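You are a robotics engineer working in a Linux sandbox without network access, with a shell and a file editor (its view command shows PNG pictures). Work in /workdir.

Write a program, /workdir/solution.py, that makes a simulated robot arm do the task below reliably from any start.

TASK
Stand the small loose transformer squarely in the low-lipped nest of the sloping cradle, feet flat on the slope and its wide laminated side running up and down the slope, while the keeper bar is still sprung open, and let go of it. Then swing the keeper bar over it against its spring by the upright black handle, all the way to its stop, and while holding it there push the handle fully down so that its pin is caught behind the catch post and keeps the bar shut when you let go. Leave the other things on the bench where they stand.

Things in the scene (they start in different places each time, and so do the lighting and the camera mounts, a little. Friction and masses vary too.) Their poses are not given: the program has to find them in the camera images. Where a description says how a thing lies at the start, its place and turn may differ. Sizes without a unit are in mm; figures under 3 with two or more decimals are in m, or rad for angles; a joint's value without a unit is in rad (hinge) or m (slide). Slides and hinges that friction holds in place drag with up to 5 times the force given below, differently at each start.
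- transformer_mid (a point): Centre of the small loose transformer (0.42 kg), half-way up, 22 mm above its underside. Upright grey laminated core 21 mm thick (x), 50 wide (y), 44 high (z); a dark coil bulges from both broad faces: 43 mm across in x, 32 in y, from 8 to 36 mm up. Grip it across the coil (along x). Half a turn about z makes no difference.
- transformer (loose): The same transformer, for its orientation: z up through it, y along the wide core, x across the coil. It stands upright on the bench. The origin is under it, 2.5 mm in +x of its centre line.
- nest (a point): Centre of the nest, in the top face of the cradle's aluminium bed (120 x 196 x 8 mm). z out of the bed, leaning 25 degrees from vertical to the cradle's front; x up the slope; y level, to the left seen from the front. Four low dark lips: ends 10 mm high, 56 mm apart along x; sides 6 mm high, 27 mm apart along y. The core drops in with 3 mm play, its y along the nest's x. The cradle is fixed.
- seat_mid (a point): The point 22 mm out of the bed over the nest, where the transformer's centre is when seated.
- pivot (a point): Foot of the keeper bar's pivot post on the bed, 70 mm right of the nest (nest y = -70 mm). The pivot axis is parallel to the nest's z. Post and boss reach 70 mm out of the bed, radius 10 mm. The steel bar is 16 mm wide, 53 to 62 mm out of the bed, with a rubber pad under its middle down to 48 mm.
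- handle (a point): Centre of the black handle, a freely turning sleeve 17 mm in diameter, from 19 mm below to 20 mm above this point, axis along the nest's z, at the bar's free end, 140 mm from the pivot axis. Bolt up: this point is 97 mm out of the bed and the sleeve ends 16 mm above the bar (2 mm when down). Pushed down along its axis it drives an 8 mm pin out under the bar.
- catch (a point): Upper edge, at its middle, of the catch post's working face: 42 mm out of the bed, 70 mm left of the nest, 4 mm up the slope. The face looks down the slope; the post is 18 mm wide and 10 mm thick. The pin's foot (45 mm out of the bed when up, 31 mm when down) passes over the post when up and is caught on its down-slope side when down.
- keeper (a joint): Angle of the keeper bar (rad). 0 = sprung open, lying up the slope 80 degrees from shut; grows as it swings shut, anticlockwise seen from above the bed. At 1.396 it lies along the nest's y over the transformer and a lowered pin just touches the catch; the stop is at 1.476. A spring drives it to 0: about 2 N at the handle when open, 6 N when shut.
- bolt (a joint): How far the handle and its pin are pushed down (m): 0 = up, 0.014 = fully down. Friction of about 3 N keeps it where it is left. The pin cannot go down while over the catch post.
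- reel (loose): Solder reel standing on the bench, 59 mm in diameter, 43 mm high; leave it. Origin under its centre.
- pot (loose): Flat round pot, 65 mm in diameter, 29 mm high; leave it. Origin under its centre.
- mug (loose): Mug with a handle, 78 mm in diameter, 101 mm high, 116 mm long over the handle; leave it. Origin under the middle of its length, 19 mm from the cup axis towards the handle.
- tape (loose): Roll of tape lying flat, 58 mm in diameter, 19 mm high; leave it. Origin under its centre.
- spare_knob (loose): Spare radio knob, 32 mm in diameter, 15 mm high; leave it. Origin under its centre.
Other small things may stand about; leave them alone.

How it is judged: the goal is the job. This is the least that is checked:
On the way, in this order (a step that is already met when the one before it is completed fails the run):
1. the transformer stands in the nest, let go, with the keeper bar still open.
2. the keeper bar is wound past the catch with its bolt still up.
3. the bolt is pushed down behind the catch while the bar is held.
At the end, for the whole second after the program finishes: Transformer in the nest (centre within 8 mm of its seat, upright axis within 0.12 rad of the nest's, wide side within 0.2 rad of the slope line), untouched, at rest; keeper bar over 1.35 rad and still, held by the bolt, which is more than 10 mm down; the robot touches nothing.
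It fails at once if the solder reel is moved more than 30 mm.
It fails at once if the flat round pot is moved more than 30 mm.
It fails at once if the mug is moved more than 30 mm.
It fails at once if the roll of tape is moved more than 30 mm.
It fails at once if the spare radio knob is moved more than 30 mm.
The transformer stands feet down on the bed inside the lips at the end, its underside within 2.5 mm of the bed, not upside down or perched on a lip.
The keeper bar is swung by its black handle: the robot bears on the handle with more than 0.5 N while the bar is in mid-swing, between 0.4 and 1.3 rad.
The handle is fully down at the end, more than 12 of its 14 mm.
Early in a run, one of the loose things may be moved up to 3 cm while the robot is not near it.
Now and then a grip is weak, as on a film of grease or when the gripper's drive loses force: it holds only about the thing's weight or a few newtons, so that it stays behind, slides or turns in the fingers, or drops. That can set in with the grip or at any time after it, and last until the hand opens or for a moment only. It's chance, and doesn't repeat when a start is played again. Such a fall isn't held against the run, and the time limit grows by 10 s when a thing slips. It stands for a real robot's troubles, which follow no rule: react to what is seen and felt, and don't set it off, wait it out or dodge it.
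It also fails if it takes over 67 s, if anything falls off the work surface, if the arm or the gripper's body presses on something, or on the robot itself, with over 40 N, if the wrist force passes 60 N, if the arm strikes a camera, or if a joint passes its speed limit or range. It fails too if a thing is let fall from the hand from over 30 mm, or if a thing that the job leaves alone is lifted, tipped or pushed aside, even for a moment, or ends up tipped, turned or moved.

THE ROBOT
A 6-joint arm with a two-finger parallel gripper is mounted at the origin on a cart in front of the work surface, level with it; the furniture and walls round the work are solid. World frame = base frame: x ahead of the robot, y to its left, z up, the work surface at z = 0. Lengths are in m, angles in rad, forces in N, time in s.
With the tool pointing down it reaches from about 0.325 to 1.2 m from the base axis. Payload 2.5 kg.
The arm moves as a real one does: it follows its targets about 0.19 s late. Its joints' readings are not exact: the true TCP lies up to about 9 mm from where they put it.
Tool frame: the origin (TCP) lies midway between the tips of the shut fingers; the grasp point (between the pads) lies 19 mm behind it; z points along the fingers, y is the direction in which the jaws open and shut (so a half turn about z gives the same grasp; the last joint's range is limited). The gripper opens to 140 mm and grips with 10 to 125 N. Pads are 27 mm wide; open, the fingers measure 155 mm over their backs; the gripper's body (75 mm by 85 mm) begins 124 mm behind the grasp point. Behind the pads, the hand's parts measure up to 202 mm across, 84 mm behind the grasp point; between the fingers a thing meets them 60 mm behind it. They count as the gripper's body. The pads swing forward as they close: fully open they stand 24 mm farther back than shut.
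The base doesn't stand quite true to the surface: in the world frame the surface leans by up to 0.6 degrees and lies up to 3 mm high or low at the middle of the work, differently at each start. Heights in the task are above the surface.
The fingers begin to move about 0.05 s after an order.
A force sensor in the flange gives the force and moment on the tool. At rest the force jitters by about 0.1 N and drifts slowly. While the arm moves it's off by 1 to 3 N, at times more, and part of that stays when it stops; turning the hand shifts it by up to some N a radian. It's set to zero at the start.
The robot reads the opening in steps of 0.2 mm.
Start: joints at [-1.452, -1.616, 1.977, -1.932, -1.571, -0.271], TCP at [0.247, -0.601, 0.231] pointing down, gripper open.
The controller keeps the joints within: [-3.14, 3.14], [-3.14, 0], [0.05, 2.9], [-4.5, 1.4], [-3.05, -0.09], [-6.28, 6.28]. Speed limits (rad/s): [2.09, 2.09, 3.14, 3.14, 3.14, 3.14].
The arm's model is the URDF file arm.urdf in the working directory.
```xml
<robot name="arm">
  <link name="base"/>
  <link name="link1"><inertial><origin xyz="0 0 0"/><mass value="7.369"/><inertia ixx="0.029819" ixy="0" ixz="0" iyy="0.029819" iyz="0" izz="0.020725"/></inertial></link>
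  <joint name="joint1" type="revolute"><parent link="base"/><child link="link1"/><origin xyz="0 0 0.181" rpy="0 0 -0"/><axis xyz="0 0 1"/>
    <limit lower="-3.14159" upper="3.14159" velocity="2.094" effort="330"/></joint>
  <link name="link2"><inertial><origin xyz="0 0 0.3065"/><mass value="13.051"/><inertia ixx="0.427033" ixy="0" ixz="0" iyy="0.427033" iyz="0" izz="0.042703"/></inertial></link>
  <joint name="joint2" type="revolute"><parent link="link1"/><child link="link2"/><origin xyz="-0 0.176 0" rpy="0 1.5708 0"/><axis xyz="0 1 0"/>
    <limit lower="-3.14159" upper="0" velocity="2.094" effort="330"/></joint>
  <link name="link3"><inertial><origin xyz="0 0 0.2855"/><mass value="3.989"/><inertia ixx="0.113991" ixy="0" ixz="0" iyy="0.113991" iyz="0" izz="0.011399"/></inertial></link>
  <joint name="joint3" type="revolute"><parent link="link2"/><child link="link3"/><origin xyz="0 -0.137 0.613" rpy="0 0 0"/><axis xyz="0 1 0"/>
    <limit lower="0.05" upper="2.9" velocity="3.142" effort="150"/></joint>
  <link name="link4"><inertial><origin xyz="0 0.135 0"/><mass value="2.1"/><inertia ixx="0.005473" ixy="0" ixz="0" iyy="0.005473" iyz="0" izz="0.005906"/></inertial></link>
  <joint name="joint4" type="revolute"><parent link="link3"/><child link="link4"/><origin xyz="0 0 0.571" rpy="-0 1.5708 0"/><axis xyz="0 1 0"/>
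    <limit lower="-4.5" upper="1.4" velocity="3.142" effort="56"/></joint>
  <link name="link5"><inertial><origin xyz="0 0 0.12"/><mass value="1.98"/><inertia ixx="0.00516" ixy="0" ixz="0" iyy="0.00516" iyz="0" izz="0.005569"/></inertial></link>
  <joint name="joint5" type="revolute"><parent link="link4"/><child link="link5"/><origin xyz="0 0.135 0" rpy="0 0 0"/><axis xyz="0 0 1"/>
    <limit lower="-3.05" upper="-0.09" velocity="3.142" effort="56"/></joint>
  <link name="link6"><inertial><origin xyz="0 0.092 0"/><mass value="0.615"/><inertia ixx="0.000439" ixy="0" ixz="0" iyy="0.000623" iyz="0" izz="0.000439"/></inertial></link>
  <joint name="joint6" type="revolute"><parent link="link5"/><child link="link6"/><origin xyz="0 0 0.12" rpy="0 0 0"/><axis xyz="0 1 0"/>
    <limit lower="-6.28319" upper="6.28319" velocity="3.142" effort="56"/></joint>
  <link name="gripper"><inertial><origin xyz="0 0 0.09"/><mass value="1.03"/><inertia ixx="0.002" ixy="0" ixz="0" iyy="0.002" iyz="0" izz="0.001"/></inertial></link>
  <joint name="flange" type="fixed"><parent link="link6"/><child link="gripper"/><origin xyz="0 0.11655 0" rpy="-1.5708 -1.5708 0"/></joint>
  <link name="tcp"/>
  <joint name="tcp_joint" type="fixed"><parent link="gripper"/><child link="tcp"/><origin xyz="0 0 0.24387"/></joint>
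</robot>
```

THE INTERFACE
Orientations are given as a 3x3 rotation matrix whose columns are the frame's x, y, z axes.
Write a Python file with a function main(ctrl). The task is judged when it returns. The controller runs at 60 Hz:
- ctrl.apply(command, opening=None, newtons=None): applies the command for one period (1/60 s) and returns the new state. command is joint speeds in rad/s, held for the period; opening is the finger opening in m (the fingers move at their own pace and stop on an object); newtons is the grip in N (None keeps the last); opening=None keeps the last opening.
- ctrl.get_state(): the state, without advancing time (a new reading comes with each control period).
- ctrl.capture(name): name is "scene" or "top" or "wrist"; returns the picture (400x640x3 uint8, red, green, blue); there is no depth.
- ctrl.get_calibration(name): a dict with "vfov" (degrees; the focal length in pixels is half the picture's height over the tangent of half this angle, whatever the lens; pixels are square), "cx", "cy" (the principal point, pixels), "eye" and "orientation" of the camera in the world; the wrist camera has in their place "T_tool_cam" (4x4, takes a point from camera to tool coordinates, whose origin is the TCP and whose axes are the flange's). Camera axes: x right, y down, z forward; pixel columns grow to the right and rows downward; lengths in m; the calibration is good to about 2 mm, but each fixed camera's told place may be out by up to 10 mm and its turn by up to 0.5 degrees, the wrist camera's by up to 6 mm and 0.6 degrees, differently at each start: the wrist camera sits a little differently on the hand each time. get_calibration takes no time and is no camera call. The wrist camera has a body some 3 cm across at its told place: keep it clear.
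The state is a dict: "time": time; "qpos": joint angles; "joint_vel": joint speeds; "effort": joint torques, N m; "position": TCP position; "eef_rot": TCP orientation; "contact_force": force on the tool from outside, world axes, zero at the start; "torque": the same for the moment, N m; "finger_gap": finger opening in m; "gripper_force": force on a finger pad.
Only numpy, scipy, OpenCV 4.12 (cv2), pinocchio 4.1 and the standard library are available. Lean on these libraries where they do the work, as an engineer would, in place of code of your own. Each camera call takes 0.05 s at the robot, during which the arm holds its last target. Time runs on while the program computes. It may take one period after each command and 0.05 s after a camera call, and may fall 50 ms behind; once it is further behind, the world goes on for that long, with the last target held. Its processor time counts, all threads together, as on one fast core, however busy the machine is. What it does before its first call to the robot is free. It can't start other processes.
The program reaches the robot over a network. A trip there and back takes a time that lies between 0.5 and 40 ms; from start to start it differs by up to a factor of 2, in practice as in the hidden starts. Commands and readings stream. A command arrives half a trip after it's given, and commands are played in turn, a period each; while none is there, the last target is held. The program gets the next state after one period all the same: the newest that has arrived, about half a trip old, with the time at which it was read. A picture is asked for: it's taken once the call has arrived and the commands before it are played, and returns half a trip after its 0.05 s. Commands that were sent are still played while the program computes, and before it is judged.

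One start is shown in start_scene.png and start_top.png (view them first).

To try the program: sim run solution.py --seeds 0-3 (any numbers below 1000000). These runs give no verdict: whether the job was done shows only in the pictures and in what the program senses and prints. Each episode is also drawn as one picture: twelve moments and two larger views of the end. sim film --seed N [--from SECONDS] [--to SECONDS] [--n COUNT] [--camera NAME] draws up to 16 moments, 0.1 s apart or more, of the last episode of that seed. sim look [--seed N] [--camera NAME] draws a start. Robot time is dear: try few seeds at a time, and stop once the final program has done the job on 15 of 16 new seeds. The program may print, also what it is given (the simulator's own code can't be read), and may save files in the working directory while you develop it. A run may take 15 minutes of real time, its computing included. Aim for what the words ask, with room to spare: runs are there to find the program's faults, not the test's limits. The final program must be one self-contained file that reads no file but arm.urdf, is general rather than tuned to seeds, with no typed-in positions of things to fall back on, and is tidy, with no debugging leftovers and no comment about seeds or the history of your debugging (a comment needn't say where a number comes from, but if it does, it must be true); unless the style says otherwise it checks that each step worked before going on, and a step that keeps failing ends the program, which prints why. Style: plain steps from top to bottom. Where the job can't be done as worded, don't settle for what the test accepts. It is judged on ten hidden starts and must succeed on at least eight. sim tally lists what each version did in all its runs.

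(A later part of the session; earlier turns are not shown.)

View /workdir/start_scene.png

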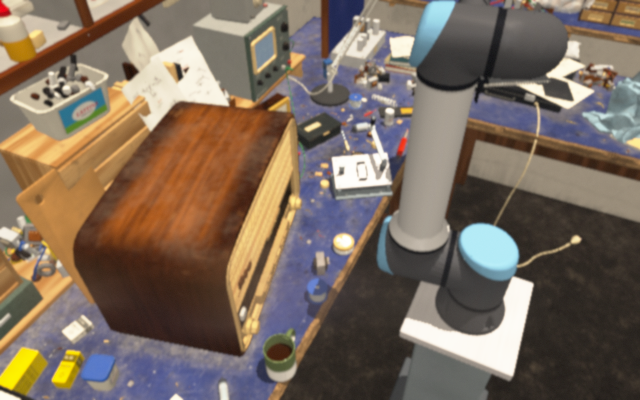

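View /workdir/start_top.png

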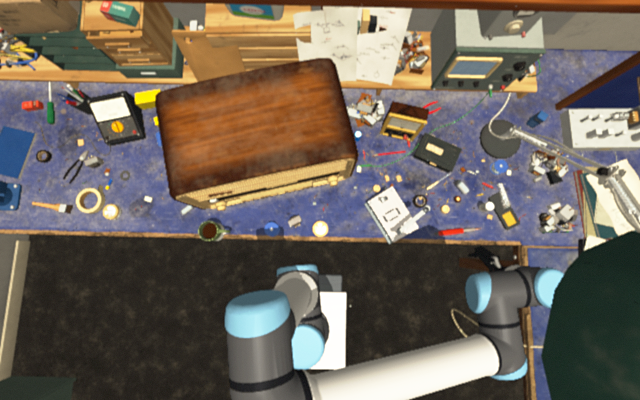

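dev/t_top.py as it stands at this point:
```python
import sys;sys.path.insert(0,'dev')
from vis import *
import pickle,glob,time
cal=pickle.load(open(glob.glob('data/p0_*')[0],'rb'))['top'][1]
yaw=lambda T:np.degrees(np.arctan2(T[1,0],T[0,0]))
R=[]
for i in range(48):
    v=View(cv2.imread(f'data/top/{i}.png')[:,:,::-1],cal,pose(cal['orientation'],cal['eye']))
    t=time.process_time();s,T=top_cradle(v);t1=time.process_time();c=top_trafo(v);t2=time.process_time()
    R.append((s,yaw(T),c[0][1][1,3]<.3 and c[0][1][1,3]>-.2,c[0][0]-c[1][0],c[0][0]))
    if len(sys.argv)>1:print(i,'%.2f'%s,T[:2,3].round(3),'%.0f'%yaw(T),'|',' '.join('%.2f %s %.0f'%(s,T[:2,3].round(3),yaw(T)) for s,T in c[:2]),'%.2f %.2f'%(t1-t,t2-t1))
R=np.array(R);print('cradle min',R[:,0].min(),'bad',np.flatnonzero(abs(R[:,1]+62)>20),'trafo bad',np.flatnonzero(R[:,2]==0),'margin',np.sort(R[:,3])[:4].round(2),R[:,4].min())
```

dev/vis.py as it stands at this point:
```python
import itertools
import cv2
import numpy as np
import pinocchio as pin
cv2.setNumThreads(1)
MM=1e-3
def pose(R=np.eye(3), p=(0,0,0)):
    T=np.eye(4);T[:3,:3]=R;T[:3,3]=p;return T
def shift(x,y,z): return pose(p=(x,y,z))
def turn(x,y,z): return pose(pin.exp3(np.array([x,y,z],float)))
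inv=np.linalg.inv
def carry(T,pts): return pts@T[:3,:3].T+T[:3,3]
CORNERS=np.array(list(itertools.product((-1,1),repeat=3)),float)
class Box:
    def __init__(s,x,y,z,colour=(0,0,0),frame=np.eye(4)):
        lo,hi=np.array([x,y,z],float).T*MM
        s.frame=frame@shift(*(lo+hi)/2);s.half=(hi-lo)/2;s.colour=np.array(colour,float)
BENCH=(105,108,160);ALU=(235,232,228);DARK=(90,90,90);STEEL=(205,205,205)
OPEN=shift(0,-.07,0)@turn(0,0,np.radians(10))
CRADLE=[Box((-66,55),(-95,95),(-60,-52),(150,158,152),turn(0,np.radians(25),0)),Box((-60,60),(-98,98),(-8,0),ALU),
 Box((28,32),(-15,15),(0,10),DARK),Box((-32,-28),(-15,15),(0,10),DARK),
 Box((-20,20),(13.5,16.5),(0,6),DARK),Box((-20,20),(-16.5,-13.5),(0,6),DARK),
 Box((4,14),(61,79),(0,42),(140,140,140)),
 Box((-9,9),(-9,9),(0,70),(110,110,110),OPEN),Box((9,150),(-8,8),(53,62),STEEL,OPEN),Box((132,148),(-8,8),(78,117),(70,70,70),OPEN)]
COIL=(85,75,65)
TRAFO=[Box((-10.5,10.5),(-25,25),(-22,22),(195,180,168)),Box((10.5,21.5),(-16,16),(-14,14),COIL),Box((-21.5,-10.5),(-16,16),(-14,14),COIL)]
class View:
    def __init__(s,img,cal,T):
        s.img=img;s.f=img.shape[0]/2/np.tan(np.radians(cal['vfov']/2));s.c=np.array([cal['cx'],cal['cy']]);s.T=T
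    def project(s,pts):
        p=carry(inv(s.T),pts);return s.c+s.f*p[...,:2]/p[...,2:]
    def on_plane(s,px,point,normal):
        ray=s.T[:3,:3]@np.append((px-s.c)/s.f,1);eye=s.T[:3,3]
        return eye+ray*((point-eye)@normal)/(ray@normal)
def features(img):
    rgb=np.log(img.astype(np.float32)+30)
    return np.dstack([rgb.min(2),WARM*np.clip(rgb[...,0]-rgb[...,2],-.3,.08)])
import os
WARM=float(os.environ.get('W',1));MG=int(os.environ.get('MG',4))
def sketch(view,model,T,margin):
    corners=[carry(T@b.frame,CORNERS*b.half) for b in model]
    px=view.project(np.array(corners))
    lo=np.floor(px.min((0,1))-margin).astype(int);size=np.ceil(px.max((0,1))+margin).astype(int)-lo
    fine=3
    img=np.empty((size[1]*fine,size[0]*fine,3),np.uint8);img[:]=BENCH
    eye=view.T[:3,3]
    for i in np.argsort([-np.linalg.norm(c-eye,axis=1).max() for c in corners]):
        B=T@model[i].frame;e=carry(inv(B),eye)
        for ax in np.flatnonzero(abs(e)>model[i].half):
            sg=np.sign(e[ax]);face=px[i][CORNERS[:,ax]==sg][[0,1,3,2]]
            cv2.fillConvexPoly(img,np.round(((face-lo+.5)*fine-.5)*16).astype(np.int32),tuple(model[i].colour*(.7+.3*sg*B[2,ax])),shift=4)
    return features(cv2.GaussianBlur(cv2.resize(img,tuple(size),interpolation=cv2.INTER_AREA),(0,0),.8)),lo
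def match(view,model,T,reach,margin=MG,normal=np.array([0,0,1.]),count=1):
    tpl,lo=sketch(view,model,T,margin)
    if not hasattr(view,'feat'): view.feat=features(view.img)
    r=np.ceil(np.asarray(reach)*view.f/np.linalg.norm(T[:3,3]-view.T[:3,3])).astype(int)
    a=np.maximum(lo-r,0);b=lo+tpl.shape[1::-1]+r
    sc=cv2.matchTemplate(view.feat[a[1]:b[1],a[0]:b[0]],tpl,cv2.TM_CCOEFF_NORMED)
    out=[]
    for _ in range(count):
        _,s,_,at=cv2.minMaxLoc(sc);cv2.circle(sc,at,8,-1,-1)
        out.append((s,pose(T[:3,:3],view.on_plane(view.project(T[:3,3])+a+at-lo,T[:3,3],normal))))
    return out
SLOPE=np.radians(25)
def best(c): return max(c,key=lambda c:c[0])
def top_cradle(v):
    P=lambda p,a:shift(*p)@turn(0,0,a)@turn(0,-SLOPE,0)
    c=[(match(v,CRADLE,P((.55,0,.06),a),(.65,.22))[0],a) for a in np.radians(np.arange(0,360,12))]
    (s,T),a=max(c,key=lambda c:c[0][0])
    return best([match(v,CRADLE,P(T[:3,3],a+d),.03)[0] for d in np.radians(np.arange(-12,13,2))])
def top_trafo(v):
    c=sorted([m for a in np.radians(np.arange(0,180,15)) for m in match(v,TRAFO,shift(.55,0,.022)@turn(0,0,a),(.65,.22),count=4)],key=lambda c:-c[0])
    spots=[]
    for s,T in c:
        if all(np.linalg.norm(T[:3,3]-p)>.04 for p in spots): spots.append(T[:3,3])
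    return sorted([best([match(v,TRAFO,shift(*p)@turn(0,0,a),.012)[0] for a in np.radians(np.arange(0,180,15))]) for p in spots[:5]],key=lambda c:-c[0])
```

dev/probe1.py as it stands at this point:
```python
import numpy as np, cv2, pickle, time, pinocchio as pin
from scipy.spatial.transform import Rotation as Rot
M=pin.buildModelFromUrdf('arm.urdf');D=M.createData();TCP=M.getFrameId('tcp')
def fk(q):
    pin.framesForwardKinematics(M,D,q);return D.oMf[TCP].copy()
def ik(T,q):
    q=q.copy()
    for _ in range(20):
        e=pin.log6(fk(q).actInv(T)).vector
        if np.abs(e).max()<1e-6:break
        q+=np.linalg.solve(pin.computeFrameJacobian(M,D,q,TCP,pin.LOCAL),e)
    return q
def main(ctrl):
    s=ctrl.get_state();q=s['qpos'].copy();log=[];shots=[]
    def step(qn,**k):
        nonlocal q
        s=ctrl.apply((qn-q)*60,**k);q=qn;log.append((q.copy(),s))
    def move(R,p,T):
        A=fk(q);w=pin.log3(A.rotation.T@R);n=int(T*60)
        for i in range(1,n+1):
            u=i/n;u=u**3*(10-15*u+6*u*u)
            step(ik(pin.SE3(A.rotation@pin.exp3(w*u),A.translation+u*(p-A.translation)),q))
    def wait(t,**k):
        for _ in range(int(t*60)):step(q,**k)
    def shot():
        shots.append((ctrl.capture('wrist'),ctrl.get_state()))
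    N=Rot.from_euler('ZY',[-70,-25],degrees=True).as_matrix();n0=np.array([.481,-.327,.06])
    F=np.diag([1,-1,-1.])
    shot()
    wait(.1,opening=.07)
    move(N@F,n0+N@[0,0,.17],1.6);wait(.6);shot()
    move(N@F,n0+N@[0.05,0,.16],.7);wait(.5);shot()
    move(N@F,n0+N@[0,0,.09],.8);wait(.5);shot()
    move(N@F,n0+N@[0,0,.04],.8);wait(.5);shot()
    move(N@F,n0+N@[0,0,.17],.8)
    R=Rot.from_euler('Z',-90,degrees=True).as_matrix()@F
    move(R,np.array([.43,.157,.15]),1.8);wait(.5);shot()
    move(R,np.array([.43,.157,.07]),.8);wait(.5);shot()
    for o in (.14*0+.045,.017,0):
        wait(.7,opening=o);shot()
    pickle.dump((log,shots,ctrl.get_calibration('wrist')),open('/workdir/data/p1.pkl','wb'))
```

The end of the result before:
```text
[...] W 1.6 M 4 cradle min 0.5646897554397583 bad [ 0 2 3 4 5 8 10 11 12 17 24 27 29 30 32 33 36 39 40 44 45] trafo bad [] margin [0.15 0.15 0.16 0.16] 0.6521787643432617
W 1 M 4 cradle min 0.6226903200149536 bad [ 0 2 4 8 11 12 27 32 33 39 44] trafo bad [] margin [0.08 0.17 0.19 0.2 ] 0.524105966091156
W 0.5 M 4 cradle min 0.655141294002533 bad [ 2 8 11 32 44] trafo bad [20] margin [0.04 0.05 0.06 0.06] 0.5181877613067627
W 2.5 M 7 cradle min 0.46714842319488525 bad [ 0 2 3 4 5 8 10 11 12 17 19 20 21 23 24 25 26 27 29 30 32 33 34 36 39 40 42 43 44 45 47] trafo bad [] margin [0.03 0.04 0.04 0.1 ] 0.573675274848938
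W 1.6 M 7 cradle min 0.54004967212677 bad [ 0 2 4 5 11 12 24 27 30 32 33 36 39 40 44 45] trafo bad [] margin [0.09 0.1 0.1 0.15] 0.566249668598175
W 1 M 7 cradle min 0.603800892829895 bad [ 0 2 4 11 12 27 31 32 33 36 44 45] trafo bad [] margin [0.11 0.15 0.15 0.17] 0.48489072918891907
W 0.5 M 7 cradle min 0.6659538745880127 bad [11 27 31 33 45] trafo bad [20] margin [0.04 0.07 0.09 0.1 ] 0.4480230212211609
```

```bash
cd /workdir; python - <<'E'
s=open('dev/vis.py').read()
s=s.replace("""    return np.dstack([rgb.min(2),WARM*np.clip(rgb[...,0]-rgb[...,2],-.3,.08)])""","""    f=np.dstack([rgb.min(2),WARM*np.clip(rgb[...,0]-rgb[...,2],-.3,.08)])
    return f-cv2.blur(f,(K,K))""").replace("import os\n","import os\nK=int(os.environ.get('K',9))\n")
s=s.replace("np.arange(0,360,12)","np.arange(0,360,8)")
s=s.replace("P(T[:3,3],a+d),.03)[0] for d in np.radians(np.arange(-12,13,2))]","P(T[:3,3],a+d+h),.03)[0] for h in (0,np.pi) for d in np.radians(np.arange(-21,22,3))]")
open('dev/vis.py','w').write(s)
E
for k in 7 13 25; do for w in 0.5 1 1.6 2.5; do (echo W $w K $k $(W=$w K=$k python dev/t_top.py)) & done; wait; done
```

```text
W 0.5 K 7 cradle min 0.2642166316509247 bad [ 3 44] trafo bad [28] margin [0.01 0.02 0.03 0.03] 0.4750489294528961
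W 2.5 K 7 cradle min 0.1676165759563446 bad [ 0 1 2 3 5 6 7 8 9 11 12 13 14 15 17 18 19 20 22 23 24 25 26 27 28 30 31 32 34 35 37 39 40 41 42 43 44 46 47] trafo bad [] margin [0.18 0.19 0.2 0.21] 0.5346395373344421
W 1 K 7 cradle min 0.24606192111968994 bad [ 3 44] trafo bad [] margin [0.07 0.07 0.08 0.09] 0.45553138852119446
W 1.6 K 7 cradle min 0.17404961585998535 bad [ 0 1 2 3 7 12 13 17 24 37 42 43 44 47] trafo bad [] margin [0.13 0.14 0.14 0.16] 0.4802229106426239
W 1.6 K 13 cradle min 0.45638707280158997 bad [] trafo bad [] margin [0.17 0.18 0.18 0.19] 0.6178218126296997
W 0.5 K 13 cradle min 0.47501832246780396 bad [] trafo bad [23] margin [0. 0.01 0.01 0.03] 0.6056820154190063
W 1 K 13 cradle min 0.46709778904914856 bad [] trafo bad [] margin [0.08 0.1 0.11 0.11] 0.5630959272384644
W 2.5 K 13 cradle min 0.2278861254453659 bad [ 0 1 2 3 4 7 8 12 22 24 26 27 32 34 36 37 39 41 42 43 44] trafo bad [] margin [0.19 0.19 0.21 0.22] 0.6560032963752747
W 1 K 25 cradle min 0.5296506881713867 bad [] trafo bad [] margin [0.08 0.15 0.15 0.17] 0.5281479954719543
W 1.6 K 25 cradle min 0.5068669319152832 bad [] trafo bad [] margin [0.14 0.14 0.15 0.15] 0.6538671851158142
W 0.5 K 25 cradle min 0.5412977337837219 bad [] trafo bad [20] margin [0.02 0.02 0.03 0.05] 0.4832368791103363
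W 2.5 K 25 cradle min 0.3082400858402252 bad [12] trafo bad [] margin [0.09 0.1 0.12 0.13] 0.748298168182373
```

```bash
cd /workdir; python - <<'E'
s=open('dev/vis.py').read()
s=s.replace("'K',9","'K',19").replace("'W',1)","'W',1.3)")
s=s.replace("""colour=(0,0,0),frame=np.eye(4)):""","""colour=(0,0,0),frame=np.eye(4),sign=0):
        s.sign=sign""")
s+='''
def fingers(gap):
    g=gap/2/MM
    return [Box(*b) for s in (-1,1) for b in (((-15,15),sorted((s*(g-1.5),s*(g+15))),(-75,2)),((-22,22),sorted((s*(g-8),s*(g+65))),(-150,-58)))]
def hidden(pts,eye,boxes,T):
    out=np.zeros(len(pts),bool)
    for b in boxes:
        B=inv(T@b.frame);e=carry(B,eye);d=carry(B,pts)-e+1e-12
        t1=(-(b.half-2e-4)-e)/d;t2=(b.half-2e-4-e)/d
        out|=np.minimum(t1,t2).max(1)<np.minimum(np.maximum(t1,t2).min(1),1)
    return out
def outline(view,model,T,occl=None,step=.003):
    P,Dn,S=[],[],[]
    eye=view.T[:3,3]
    for b in model:
        if b.sign is None: continue
        e=carry(inv(T@b.frame),eye)
        for ax in range(3):
            i,j=(ax+1)%3,(ax+2)%3
            n=int((2*b.half[ax]-.003)/step)
            for si,sj in itertools.product((-1,1),repeat=2):
                if n>1 and (si*e[i]>b.half[i])!=(sj*e[j]>b.half[j]):
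                    p=np.zeros((n,3));p[:,ax]=(np.arange(n)-(n-1)/2)*step;p[:,i]=si*b.half[i];p[:,j]=sj*b.half[j]
                    w=carry(T@b.frame,np.vstack([p[0],p[1],np.zeros(3)]));a,c,m=view.project(w)
                    if np.linalg.norm(c-a)<.4*step*view.f/np.linalg.norm(w[0]-eye): continue
                    nr=np.array([a[1]-c[1],c[0]-a[0]]);nr*=np.sign(nr@(a-m))/np.linalg.norm(nr)
                    P.append(carry(b.frame,p));Dn.append(np.tile(nr,(n,1)));S.append(np.full(n,b.sign))
    P,Dn,S=map(np.concatenate,(P,Dn,S))
    W=carry(T,P);px=view.project(W)
    ok=~hidden(W,eye,model,T)&~hidden(W,eye,fingers(view.gap),view.tool)&(px>8).all(1)&(px<(632,392)).all(1)
    return P[ok],Dn[ok],S[ok]
def find_edges(view,px,nr,sign,reach):
    if not hasattr(view,'smooth'): view.smooth=cv2.GaussianBlur(view.img.astype(np.float32),(0,0),.7)
    k=np.arange(-reach-1.5,reach+1.6,.5)
    at=(px[:,None]+k[:,None]*nr[:,None]).astype(np.float32)
    prof=cv2.remap(view.smooth,at,None,cv2.INTER_LINEAR)
    d=prof[:,:-4]-prof[:,4:];k=k[2:-2]
    lum=d.mean(2)
    g=np.where(sign[:,None]==0,np.hypot(lum,1.5*(d[...,0]-d[...,2])),lum*sign[:,None])
    mid=g[:,1:-1];peak=(mid>=g[:,:-2])&(mid>g[:,2:])&(mid>6)
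    sc=peak*np.sqrt(abs(mid))*np.exp(-.5*(k[1:-1]/(.7*reach))**2)
    i=sc.argmax(1);r=np.arange(len(i));a,b,c=g[r,i],g[r,i+1],g[r,i+2]
    found=peak[r,i]
    return k[i+1]+found*.25*(a-c)/np.minimum(a-2*b+c,-1e-6),found*np.minimum(b/25,1)
def fit(views,model,T0,sigma,reaches=(6,4,3,2,2),axes=np.eye(3),dbg=None):
    x=np.zeros(6);T=T0
    for reach in reaches:
        obs=[]
        for v in views:
            P,nr,S=outline(v,model,T);px=v.project(carry(T,P));off,w=find_edges(v,px,nr,S,reach)
            obs.append((v,P,nr,px+off[:,None]*nr,w))
        wt=np.concatenate([o[4] for o in obs])
        at=lambda x:pose(axes@pin.exp3(x[3:])@axes.T@T0[:3,:3],T0[:3,3]+axes@x[:3])
        res=lambda x:np.concatenate([((v.project(carry(at(x),P))-q)*nr).sum(1) for v,P,nr,q,_ in obs])
        r=res(x);J=np.array([(res(x+1e-5*e)-r)/1e-5 for e in np.eye(6)]).T
        dx=np.zeros(6)
        for c in (reach,reach/2,reach/3,reach/3):
            w=wt/(1+((r+J@dx)/c)**2)**2
            dx=-np.linalg.solve(J.T@(w[:,None]*J)+np.diag(1/np.square(sigma)),J.T@(w*r)+x/np.square(sigma))
        x=x+dx;T=at(x)
    r=res(x)
    if dbg is not None: dbg[:]=[(v,v.project(carry(T,P)),q,w,P,nr) for v,P,nr,q,w in obs]
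    return T,np.mean((abs(r)<1)&(wt>0))
def draw(d,z=4,pad=14):
    v,px,q,w=d[:4]
    lo=np.maximum(px.min(0)-pad,0).astype(int);hi=(px.max(0)+pad).astype(int)
    im=cv2.resize(np.ascontiguousarray(v.img[lo[1]:hi[1],lo[0]:hi[0],::-1]),None,fx=z,fy=z,interpolation=cv2.INTER_CUBIC)
    for a,b,c in zip(px,q,w):
        cv2.circle(im,tuple(((a-lo+.5)*z-.5).round().astype(int)),1,(0,255,0),-1)
        if c>0: cv2.circle(im,tuple(((b-lo+.5)*z-.5).round().astype(int)),1,(0,0,255),-1)
    return im
def sheet(ims,width=1500,name='data/m.png'):
    out=np.zeros((6000,width,3),np.uint8);x=y=h=0
    for i in ims:
        i=i[:,:width]
        if x+i.shape[1]>width:x=0;y+=h;h=0
        out[y:y+i.shape[0],x:x+i.shape[1]]=i;x+=i.shape[1];h=max(h,i.shape[0])
    cv2.imwrite(name,out[:y+h])
for b,sg in zip(CRADLE,(None,1,-1,-1,-1,-1,None,None,0,None)): b.sign=sg
TRAFO=[Box((-21.5,21.5),(-16,16),(-14,14),COIL),TRAFO[0]]
'''
open('dev/vis.py','w').write(s)
E
cat > dev/t3.py <<'E'
import sys;sys.path.insert(0,'dev')
from vis import *
import pickle,time
np.set_printoptions(precision=2,suppress=True,linewidth=200)
log,sh,cal=pickle.load(open('data/p1.pkl','rb'))
V=[]
for im,s in sh:
    tool=pose(s['eef_rot'],s['position']);v=View(im,cal,tool@cal['T_tool_cam']);v.tool=tool;v.gap=s['finger_gap'];V.append(v)
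from scipy.spatial.transform import Rotation as Rot
show=lambda T:(T[:3,3]*1e3,Rot.from_matrix(T[:3,:3]).as_euler('ZYX',degrees=True))
N=shift(.481,-.327,.06)@turn(0,0,np.radians(-70))@turn(0,-SLOPE,0)
ims=[]
for v in V[1:5]:
    t=time.time();d=[]
    s,T=best([match(v,CRADLE,N@turn(0,0,a),.03,margin=10)[0] for a in np.radians([-3,0,3])])
    t1=time.time();T,q=fit([v],CRADLE,T,[.02]*3+[.05]*3,reaches=(10,8,6,4,3,2,2),dbg=d);print(s,q,*show(T),t1-t,time.time()-t1);ims.append(draw(d[0],3))
T,q=fit(V[1:5],CRADLE,T,[.02]*3+[.05]*3,dbg=d);print(q,*show(T))
for v in V[5:8]:
    t=time.time();d=[]
    s,T=best([match(v,TRAFO,shift(.45,.16,.022)@turn(0,0,a),.045,margin=8)[0] for a in np.radians(np.arange(0,180,10))])
    t1=time.time();T,q=fit([v],TRAFO,T,[.02,.02,.005,.01,.01,.3],dbg=d);print(s,q,*show(T),t1-t,time.time()-t1);ims.append(draw(d[0],4))
sheet(ims,1900)
E
python dev/t3.py
```

View /workdir/data/m.png

```text
0.20697416365146637 0.4906832298136646 [ 473.4  -308.94   59.14] [-72.28 -22.02   1.94] 0.07056832313537598 0.028549909591674805
0.3575189411640167 0.6560283687943262 [ 478.18 -320.88   62.9 ] [-71.87 -26.23   0.23] 0.05682969093322754 0.025850296020507812
Traceback (most recent call last):
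  File "/workdir/dev/t3.py", line 15, in <module>
    s,T=best([match(v,CRADLE,N@turn(0,0,a),.03,margin=10)[0] for a in np.radians([-3,0,3])])
              ~~~~~^^^^^^^^^^^^^^^^^^^^^^^^^^^^^^^^^^^^^^
  File "/workdir/dev/vis.py", line 61, in match
    sc=cv2.matchTemplate(view.feat[a[1]:b[1],a[0]:b[0]],tpl,cv2.TM_CCOEFF_NORMED)
cv2.error: OpenCV(4.12.0) /io/opencv/modules/imgproc/src/templmatch.cpp:1179: error: (-215:Assertion failed) _img.size().height <= _templ.size().height && _img.size().width <= _templ.size().width in function 'matchTemplate'
```

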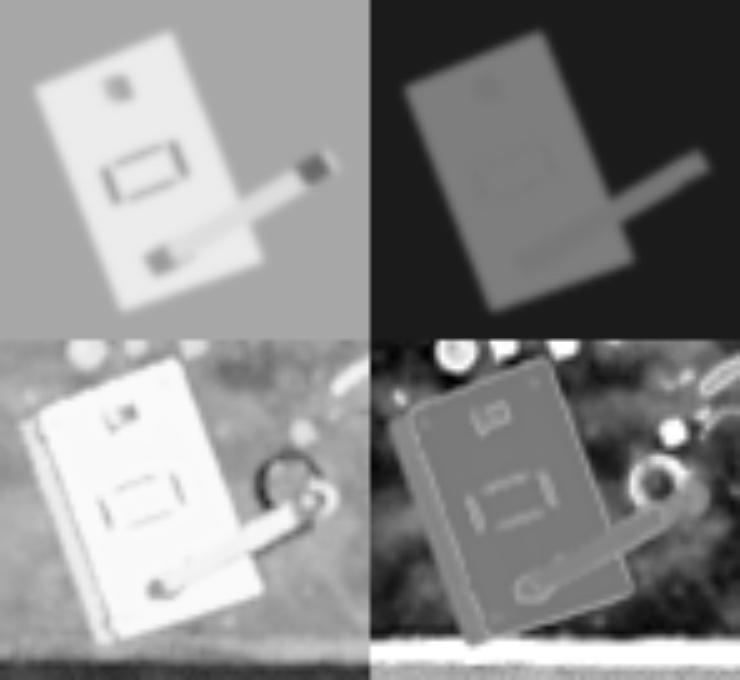

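```bash
cd /workdir; python - <<'E'
s=open('dev/vis.py').read()
s=s.replace("""    if not hasattr(view,'feat'): view.feat=features(view.img)
""","""    if not hasattr(view,'feat'):
        view.feat=features(view.img)
        if hasattr(view,'gap'):
            for b in fingers(view.gap):
                cv2.fillConvexPoly(view.feat,cv2.convexHull(view.project(carry(view.tool@b.frame,CORNERS*b.half)).astype(np.int32)),(0,0))
        view.feat=np.pad(view.feat,((PAD,PAD),(PAD,PAD),(0,0)))
    lo=lo+PAD
""").replace("import os\n","import os\nPAD=150\n")
open('dev/vis.py','w').write(s)
E
python dev/t3.py
```

View /workdir/data/m.png

```text
0.4110974967479706 0.6785714285714286 [ 478.21 -321.68   63.81] [-71.82 -24.53   0.05] 0.07741045951843262 0.029453516006469727
0.38114869594573975 0.6560283687943262 [ 478.19 -320.88   62.9 ] [-71.87 -26.23   0.24] 0.06306791305541992 0.029973745346069336
0.3243044316768646 0.7281553398058253 [ 478.02 -321.76   63.95] [-71.77 -24.97   0.09] 0.09067893028259277 0.026714563369750977
0.26683562994003296 0.610909090909091 [ 476.71 -322.17   64.53] [-71.92 -24.6    2.16] 0.12831664085388184 0.030321359634399414
0.6617283950617284 [ 478.02 -321.62   64.11] [-71.8  -25.21   0.1 ]
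0.35733935236930847 0.5423728813559322 [446.48 143.56  22.24] [ 6.95 -0.03 -0.05] 0.09413433074951172 0.010692834854125977
0.261486291885376 0.576271186440678 [445.38 146.71  24.8 ] [ 7.32 -0.06 -0.09] 0.13147377967834473 0.010144948959350586
0.2566547691822052 0.10714285714285714 [436.01 200.88  21.96] [8.03 0.01 0.  ] 0.1351168155670166 0.011573076248168945
```

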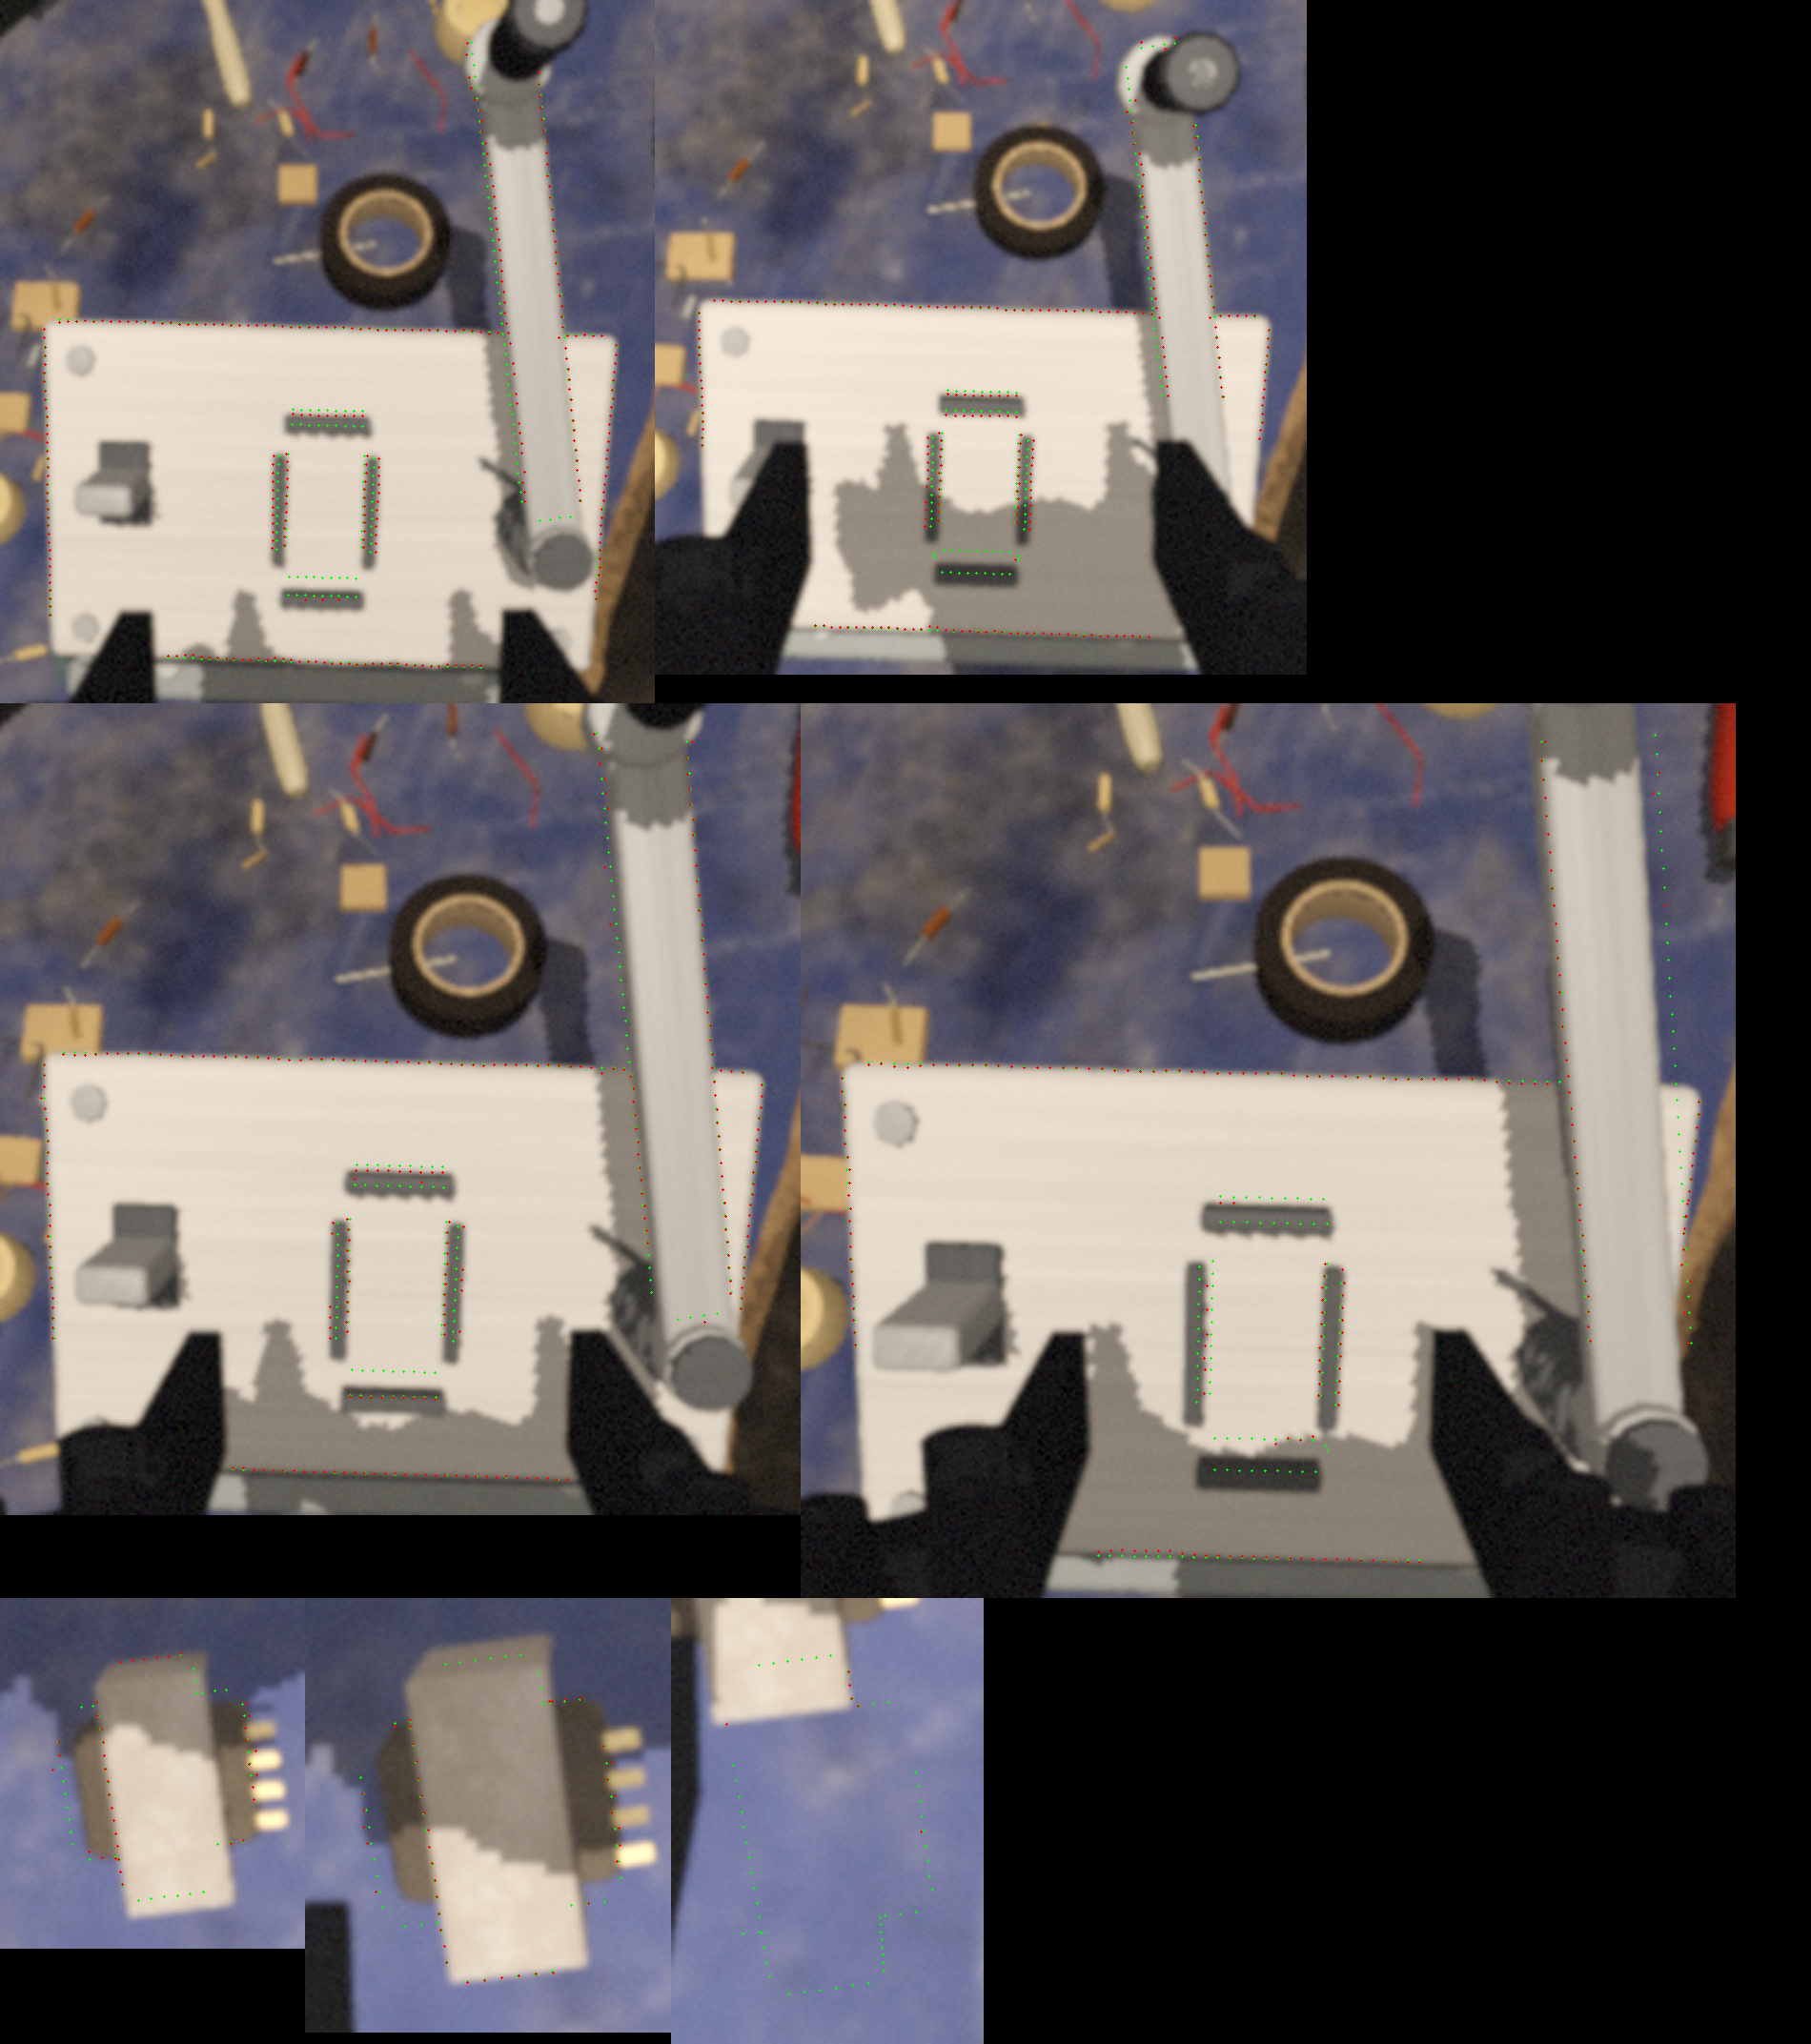

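```bash
cd /workdir; cat > dev/probe2.py <<'E'
import numpy as np, cv2, pickle, time, pinocchio as pin
exec(open('/workdir/dev/vis.py').read())
M=pin.buildModelFromUrdf('arm.urdf');D=M.createData();TCP=M.getFrameId('tcp')
def fk(q):
    pin.framesForwardKinematics(M,D,q);return D.oMf[TCP].copy()
def ik(T,q):
    q=q.copy()
    for _ in range(20):
        e=pin.log6(fk(q).actInv(T)).vector
        if np.abs(e).max()<1e-6:break
        q+=np.linalg.solve(pin.computeFrameJacobian(M,D,q,TCP,pin.LOCAL),e)
    return q
def main(ctrl):
    s=ctrl.get_state();q=s['qpos'].copy();shots=[]
    def step(qn,**k):
        nonlocal q
        s=ctrl.apply((qn-q)*60,**k);q=qn
    def move(G,T):
        R,p=G[:3,:3],G[:3,3]
        A=fk(q);w=pin.log3(A.rotation.T@R);n=int(T*60)
        for i in range(1,n+1):
            u=i/n;u=u**3*(10-15*u+6*u*u)
            step(ik(pin.SE3(A.rotation@pin.exp3(w*u),A.translation+u*(p-A.translation)),q))
    def wait(t,**k):
        for _ in range(int(t*60)):step(q,**k)
    def shot():
        wait(.5);shots.append((ctrl.capture('wrist'),ctrl.get_state()))
    cal=ctrl.get_calibration('top');top=ctrl.capture('top');v=View(top,cal,pose(cal['orientation'],cal['eye']))
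    _,N=top_cradle(v);_,X=top_trafo(v)[0]
    F=turn(np.pi,0,0)
    wait(.1,opening=.062)
    move(N@shift(.01,0,.18)@F,1.5);shot()
    move(N@shift(0.0,0,.085)@F,.7);shot()
    move(N@shift(0.0,-.1,.19)@turn(0,0,-1.4)@F,1.3);shot()
    move(N@shift(0.0,0,.17)@turn(0,0,-3.1)@F,1.4);shot()
    move(N@shift(0.0,0,.085)@turn(0,0,-3.1)@F,.7);shot()
    move(N@shift(0.0,0,.19)@turn(0,0,-3.1)@F,.6)
    a=np.arctan2(X[1,0],X[0,0]);a=(a+np.pi/2)%np.pi-np.pi/2
    move(shift(*X[:3,3])@shift(-.02,0,.15)@turn(0,0,-np.pi*.6)@F,2);shot()
    move(shift(*X[:3,3])@shift(-.015,0,.07)@turn(0,0,-np.pi/2+min(a,0))@F,.8);shot()
    pickle.dump((shots,ctrl.get_calibration('wrist'),N,X,top,cal),open('/workdir/data/p2_%d.pkl'%int(time.time()*1000),'wb'))
    print(N[:3,3],X[:3,3],ctrl.get_calibration('wrist'))
E
for s in 20 25 30 14 1; do sim run dev/probe2.py --seeds $s; done; ls data
python -c "
import pickle,cv2,numpy as np,glob
rows=[]
for f in sorted(glob.glob('data/p2_*')):
    sh=pickle.load(open(f,'rb'))[0]
    rows.append(np.hstack([cv2.resize(sh[i][0][:,:,::-1],None,fx=.75,fy=.75,interpolation=cv2.INTER_AREA) for i in (1,2,4,6)]))
cv2.imwrite('data/m.png',np.vstack(rows))
"
```

View /workdir/data/m.png

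```text
seed 20: ran (15.05 s, 0.49 s of it while the program computed)
  peaks (forces smoothed over 0.04 s; joint_speed as a share of its limit): {'wrist_N': 1.77, 'joint_speed': 0.82}
  printed:
    [ 0.46893575 -0.37671419  0.06      ] [ 0.41573931 -0.63341075  0.022     ] {'vfov': 54.120668489097675, 'cx': 321.3626216579514, 'cy': 192.32597014314507, 'T_tool_cam': array([[-7.38769518e-04, -9.73352128e-01, -2.29314388e-01,
             7.54957600e-02],
           [ 9.99999708e-01, -7.63631404e-04,  1.96801862e-05,
            -2.04413316e-03],
           [-1.94267419e-04, -2.29314306e-01,  9.73352409e-01,
            -2.23648334e-01],
           [ 0.00000000e+00,  0.00000000e+00,  0.00000000e+00,
             1.00000000e+00]])}
seed 20 drawn, picture: /workdir/pics/film_3_20.png
1 run
seed 25: ran (15.07 s, 0.47 s of it while the program computed)
  peaks (forces smoothed over 0.04 s; joint_speed as a share of its limit): {'wrist_N': 1.81, 'joint_speed': 0.8}
  printed:
    [ 0.46001901 -0.3904987   0.06      ] [ 0.41218195 -0.62649855  0.022     ] {'vfov': 54.120668489097675, 'cx': 321.3626216579514, 'cy': 192.32597014314507, 'T_tool_cam': array([[-7.38769518e-04, -9.73352128e-01, -2.29314388e-01,
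             7.54953768e-02],
           [ 9.99999708e-01, -7.63631404e-04,  1.96801862e-05,
            -2.04469652e-03],
           [-1.94267419e-04, -2.29314306e-01,  9.73352409e-01,
            -2.23653333e-01],
           [ 0.00000000e+00,  0.00000000e+00,  0.00000000e+00,
             1.00000000e+00]])}
seed 25 drawn, picture: /workdir/pics/film_4_25.png
1 run
seed 30: ran (15.02 s, 0.47 s of it while the program computed)
  peaks (forces smoothed over 0.04 s; joint_speed as a share of its limit): {'wrist_N': 1.82, 'joint_speed': 0.8}
  printed:
    [ 0.46148224 -0.36835842  0.06      ] [ 0.40495989 -0.61688704  0.022     ] {'vfov': 54.120668489097675, 'cx': 321.3626216579514, 'cy': 192.32597014314507, 'T_tool_cam': array([[-7.38769518e-04, -9.73352128e-01, -2.29314388e-01,
             7.54914719e-02],
           [ 9.99999708e-01, -7.63631404e-04,  1.96801862e-05,
            -2.04250391e-03],
           [-1.94267419e-04, -2.29314306e-01,  9.73352409e-01,
            -2.23655733e-01],
           [ 0.00000000e+00,  0.00000000e+00,  0.00000000e+00,
             1.00000000e+00]])}
seed 30 drawn, picture: /workdir/pics/film_5_30.png
1 run
seed 14: ran (15.12 s, 0.47 s of it while the program computed)
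  peaks (forces smoothed over 0.04 s; joint_speed as a share of its limit): {'wrist_N': 1.81, 'joint_speed': 0.8}
  printed:
    [ 0.52324229 -0.29731149  0.06      ] [ 0.41599334 -0.60945863  0.022     ] {'vfov': 54.120668489097675, 'cx': 321.3626216579514, 'cy': 192.32597014314507, 'T_tool_cam': array([[-7.38769518e-04, -9.73352128e-01, -2.29314388e-01,
             7.54908812e-02],
           [ 9.99999708e-01, -7.63631404e-04,  1.96801862e-05,
            -2.04184793e-03],
           [-1.94267419e-04, -2.29314306e-01,  9.73352409e-01,
            -2.23654083e-01],
           [ 0.00000000e+00,  0.00000000e+00,  0.00000000e+00,
             1.00000000e+00]])}
seed 14 drawn, picture: /workdir/pics/film_6_14.png
1 run
seed 1: ran (15.11 s, 0.54 s of it while the program computed)
  peaks (forces smoothed over 0.04 s; joint_speed as a share of its limit): {'wrist_N': 1.87, 'joint_speed': 0.8}
  printed:
    [ 0.52023044 -0.27215033  0.06      ] [ 0.41723438 -0.15972449  0.022     ] {'vfov': 54.120668489097675, 'cx': 321.3626216579514, 'cy': 192.32597014314507, 'T_tool_cam': array([[-7.38769518e-04, -9.73352128e-01, -2.29314388e-01,
             7.54968591e-02],
           [ 9.99999708e-01, -7.63631404e-04,  1.96801862e-05,
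            -2.04561369e-03],
           [-1.94267419e-04, -2.29314306e-01,  9.73352409e-01,
            -2.23652978e-01],
           [ 0.00000000e+00,  0.00000000e+00,  0.00000000e+00,
             1.00000000e+00]])}
seed 1 drawn, picture: /workdir/pics/film_7_1.png
1 run
m.png
p0_1799223134152.pkl
p1.pkl
p2_1799223787473.pkl
p2_1799223820746.pkl
p2_1799223856268.pkl
p2_1799223887011.pkl
p2_1799223919246.pkl
top
```

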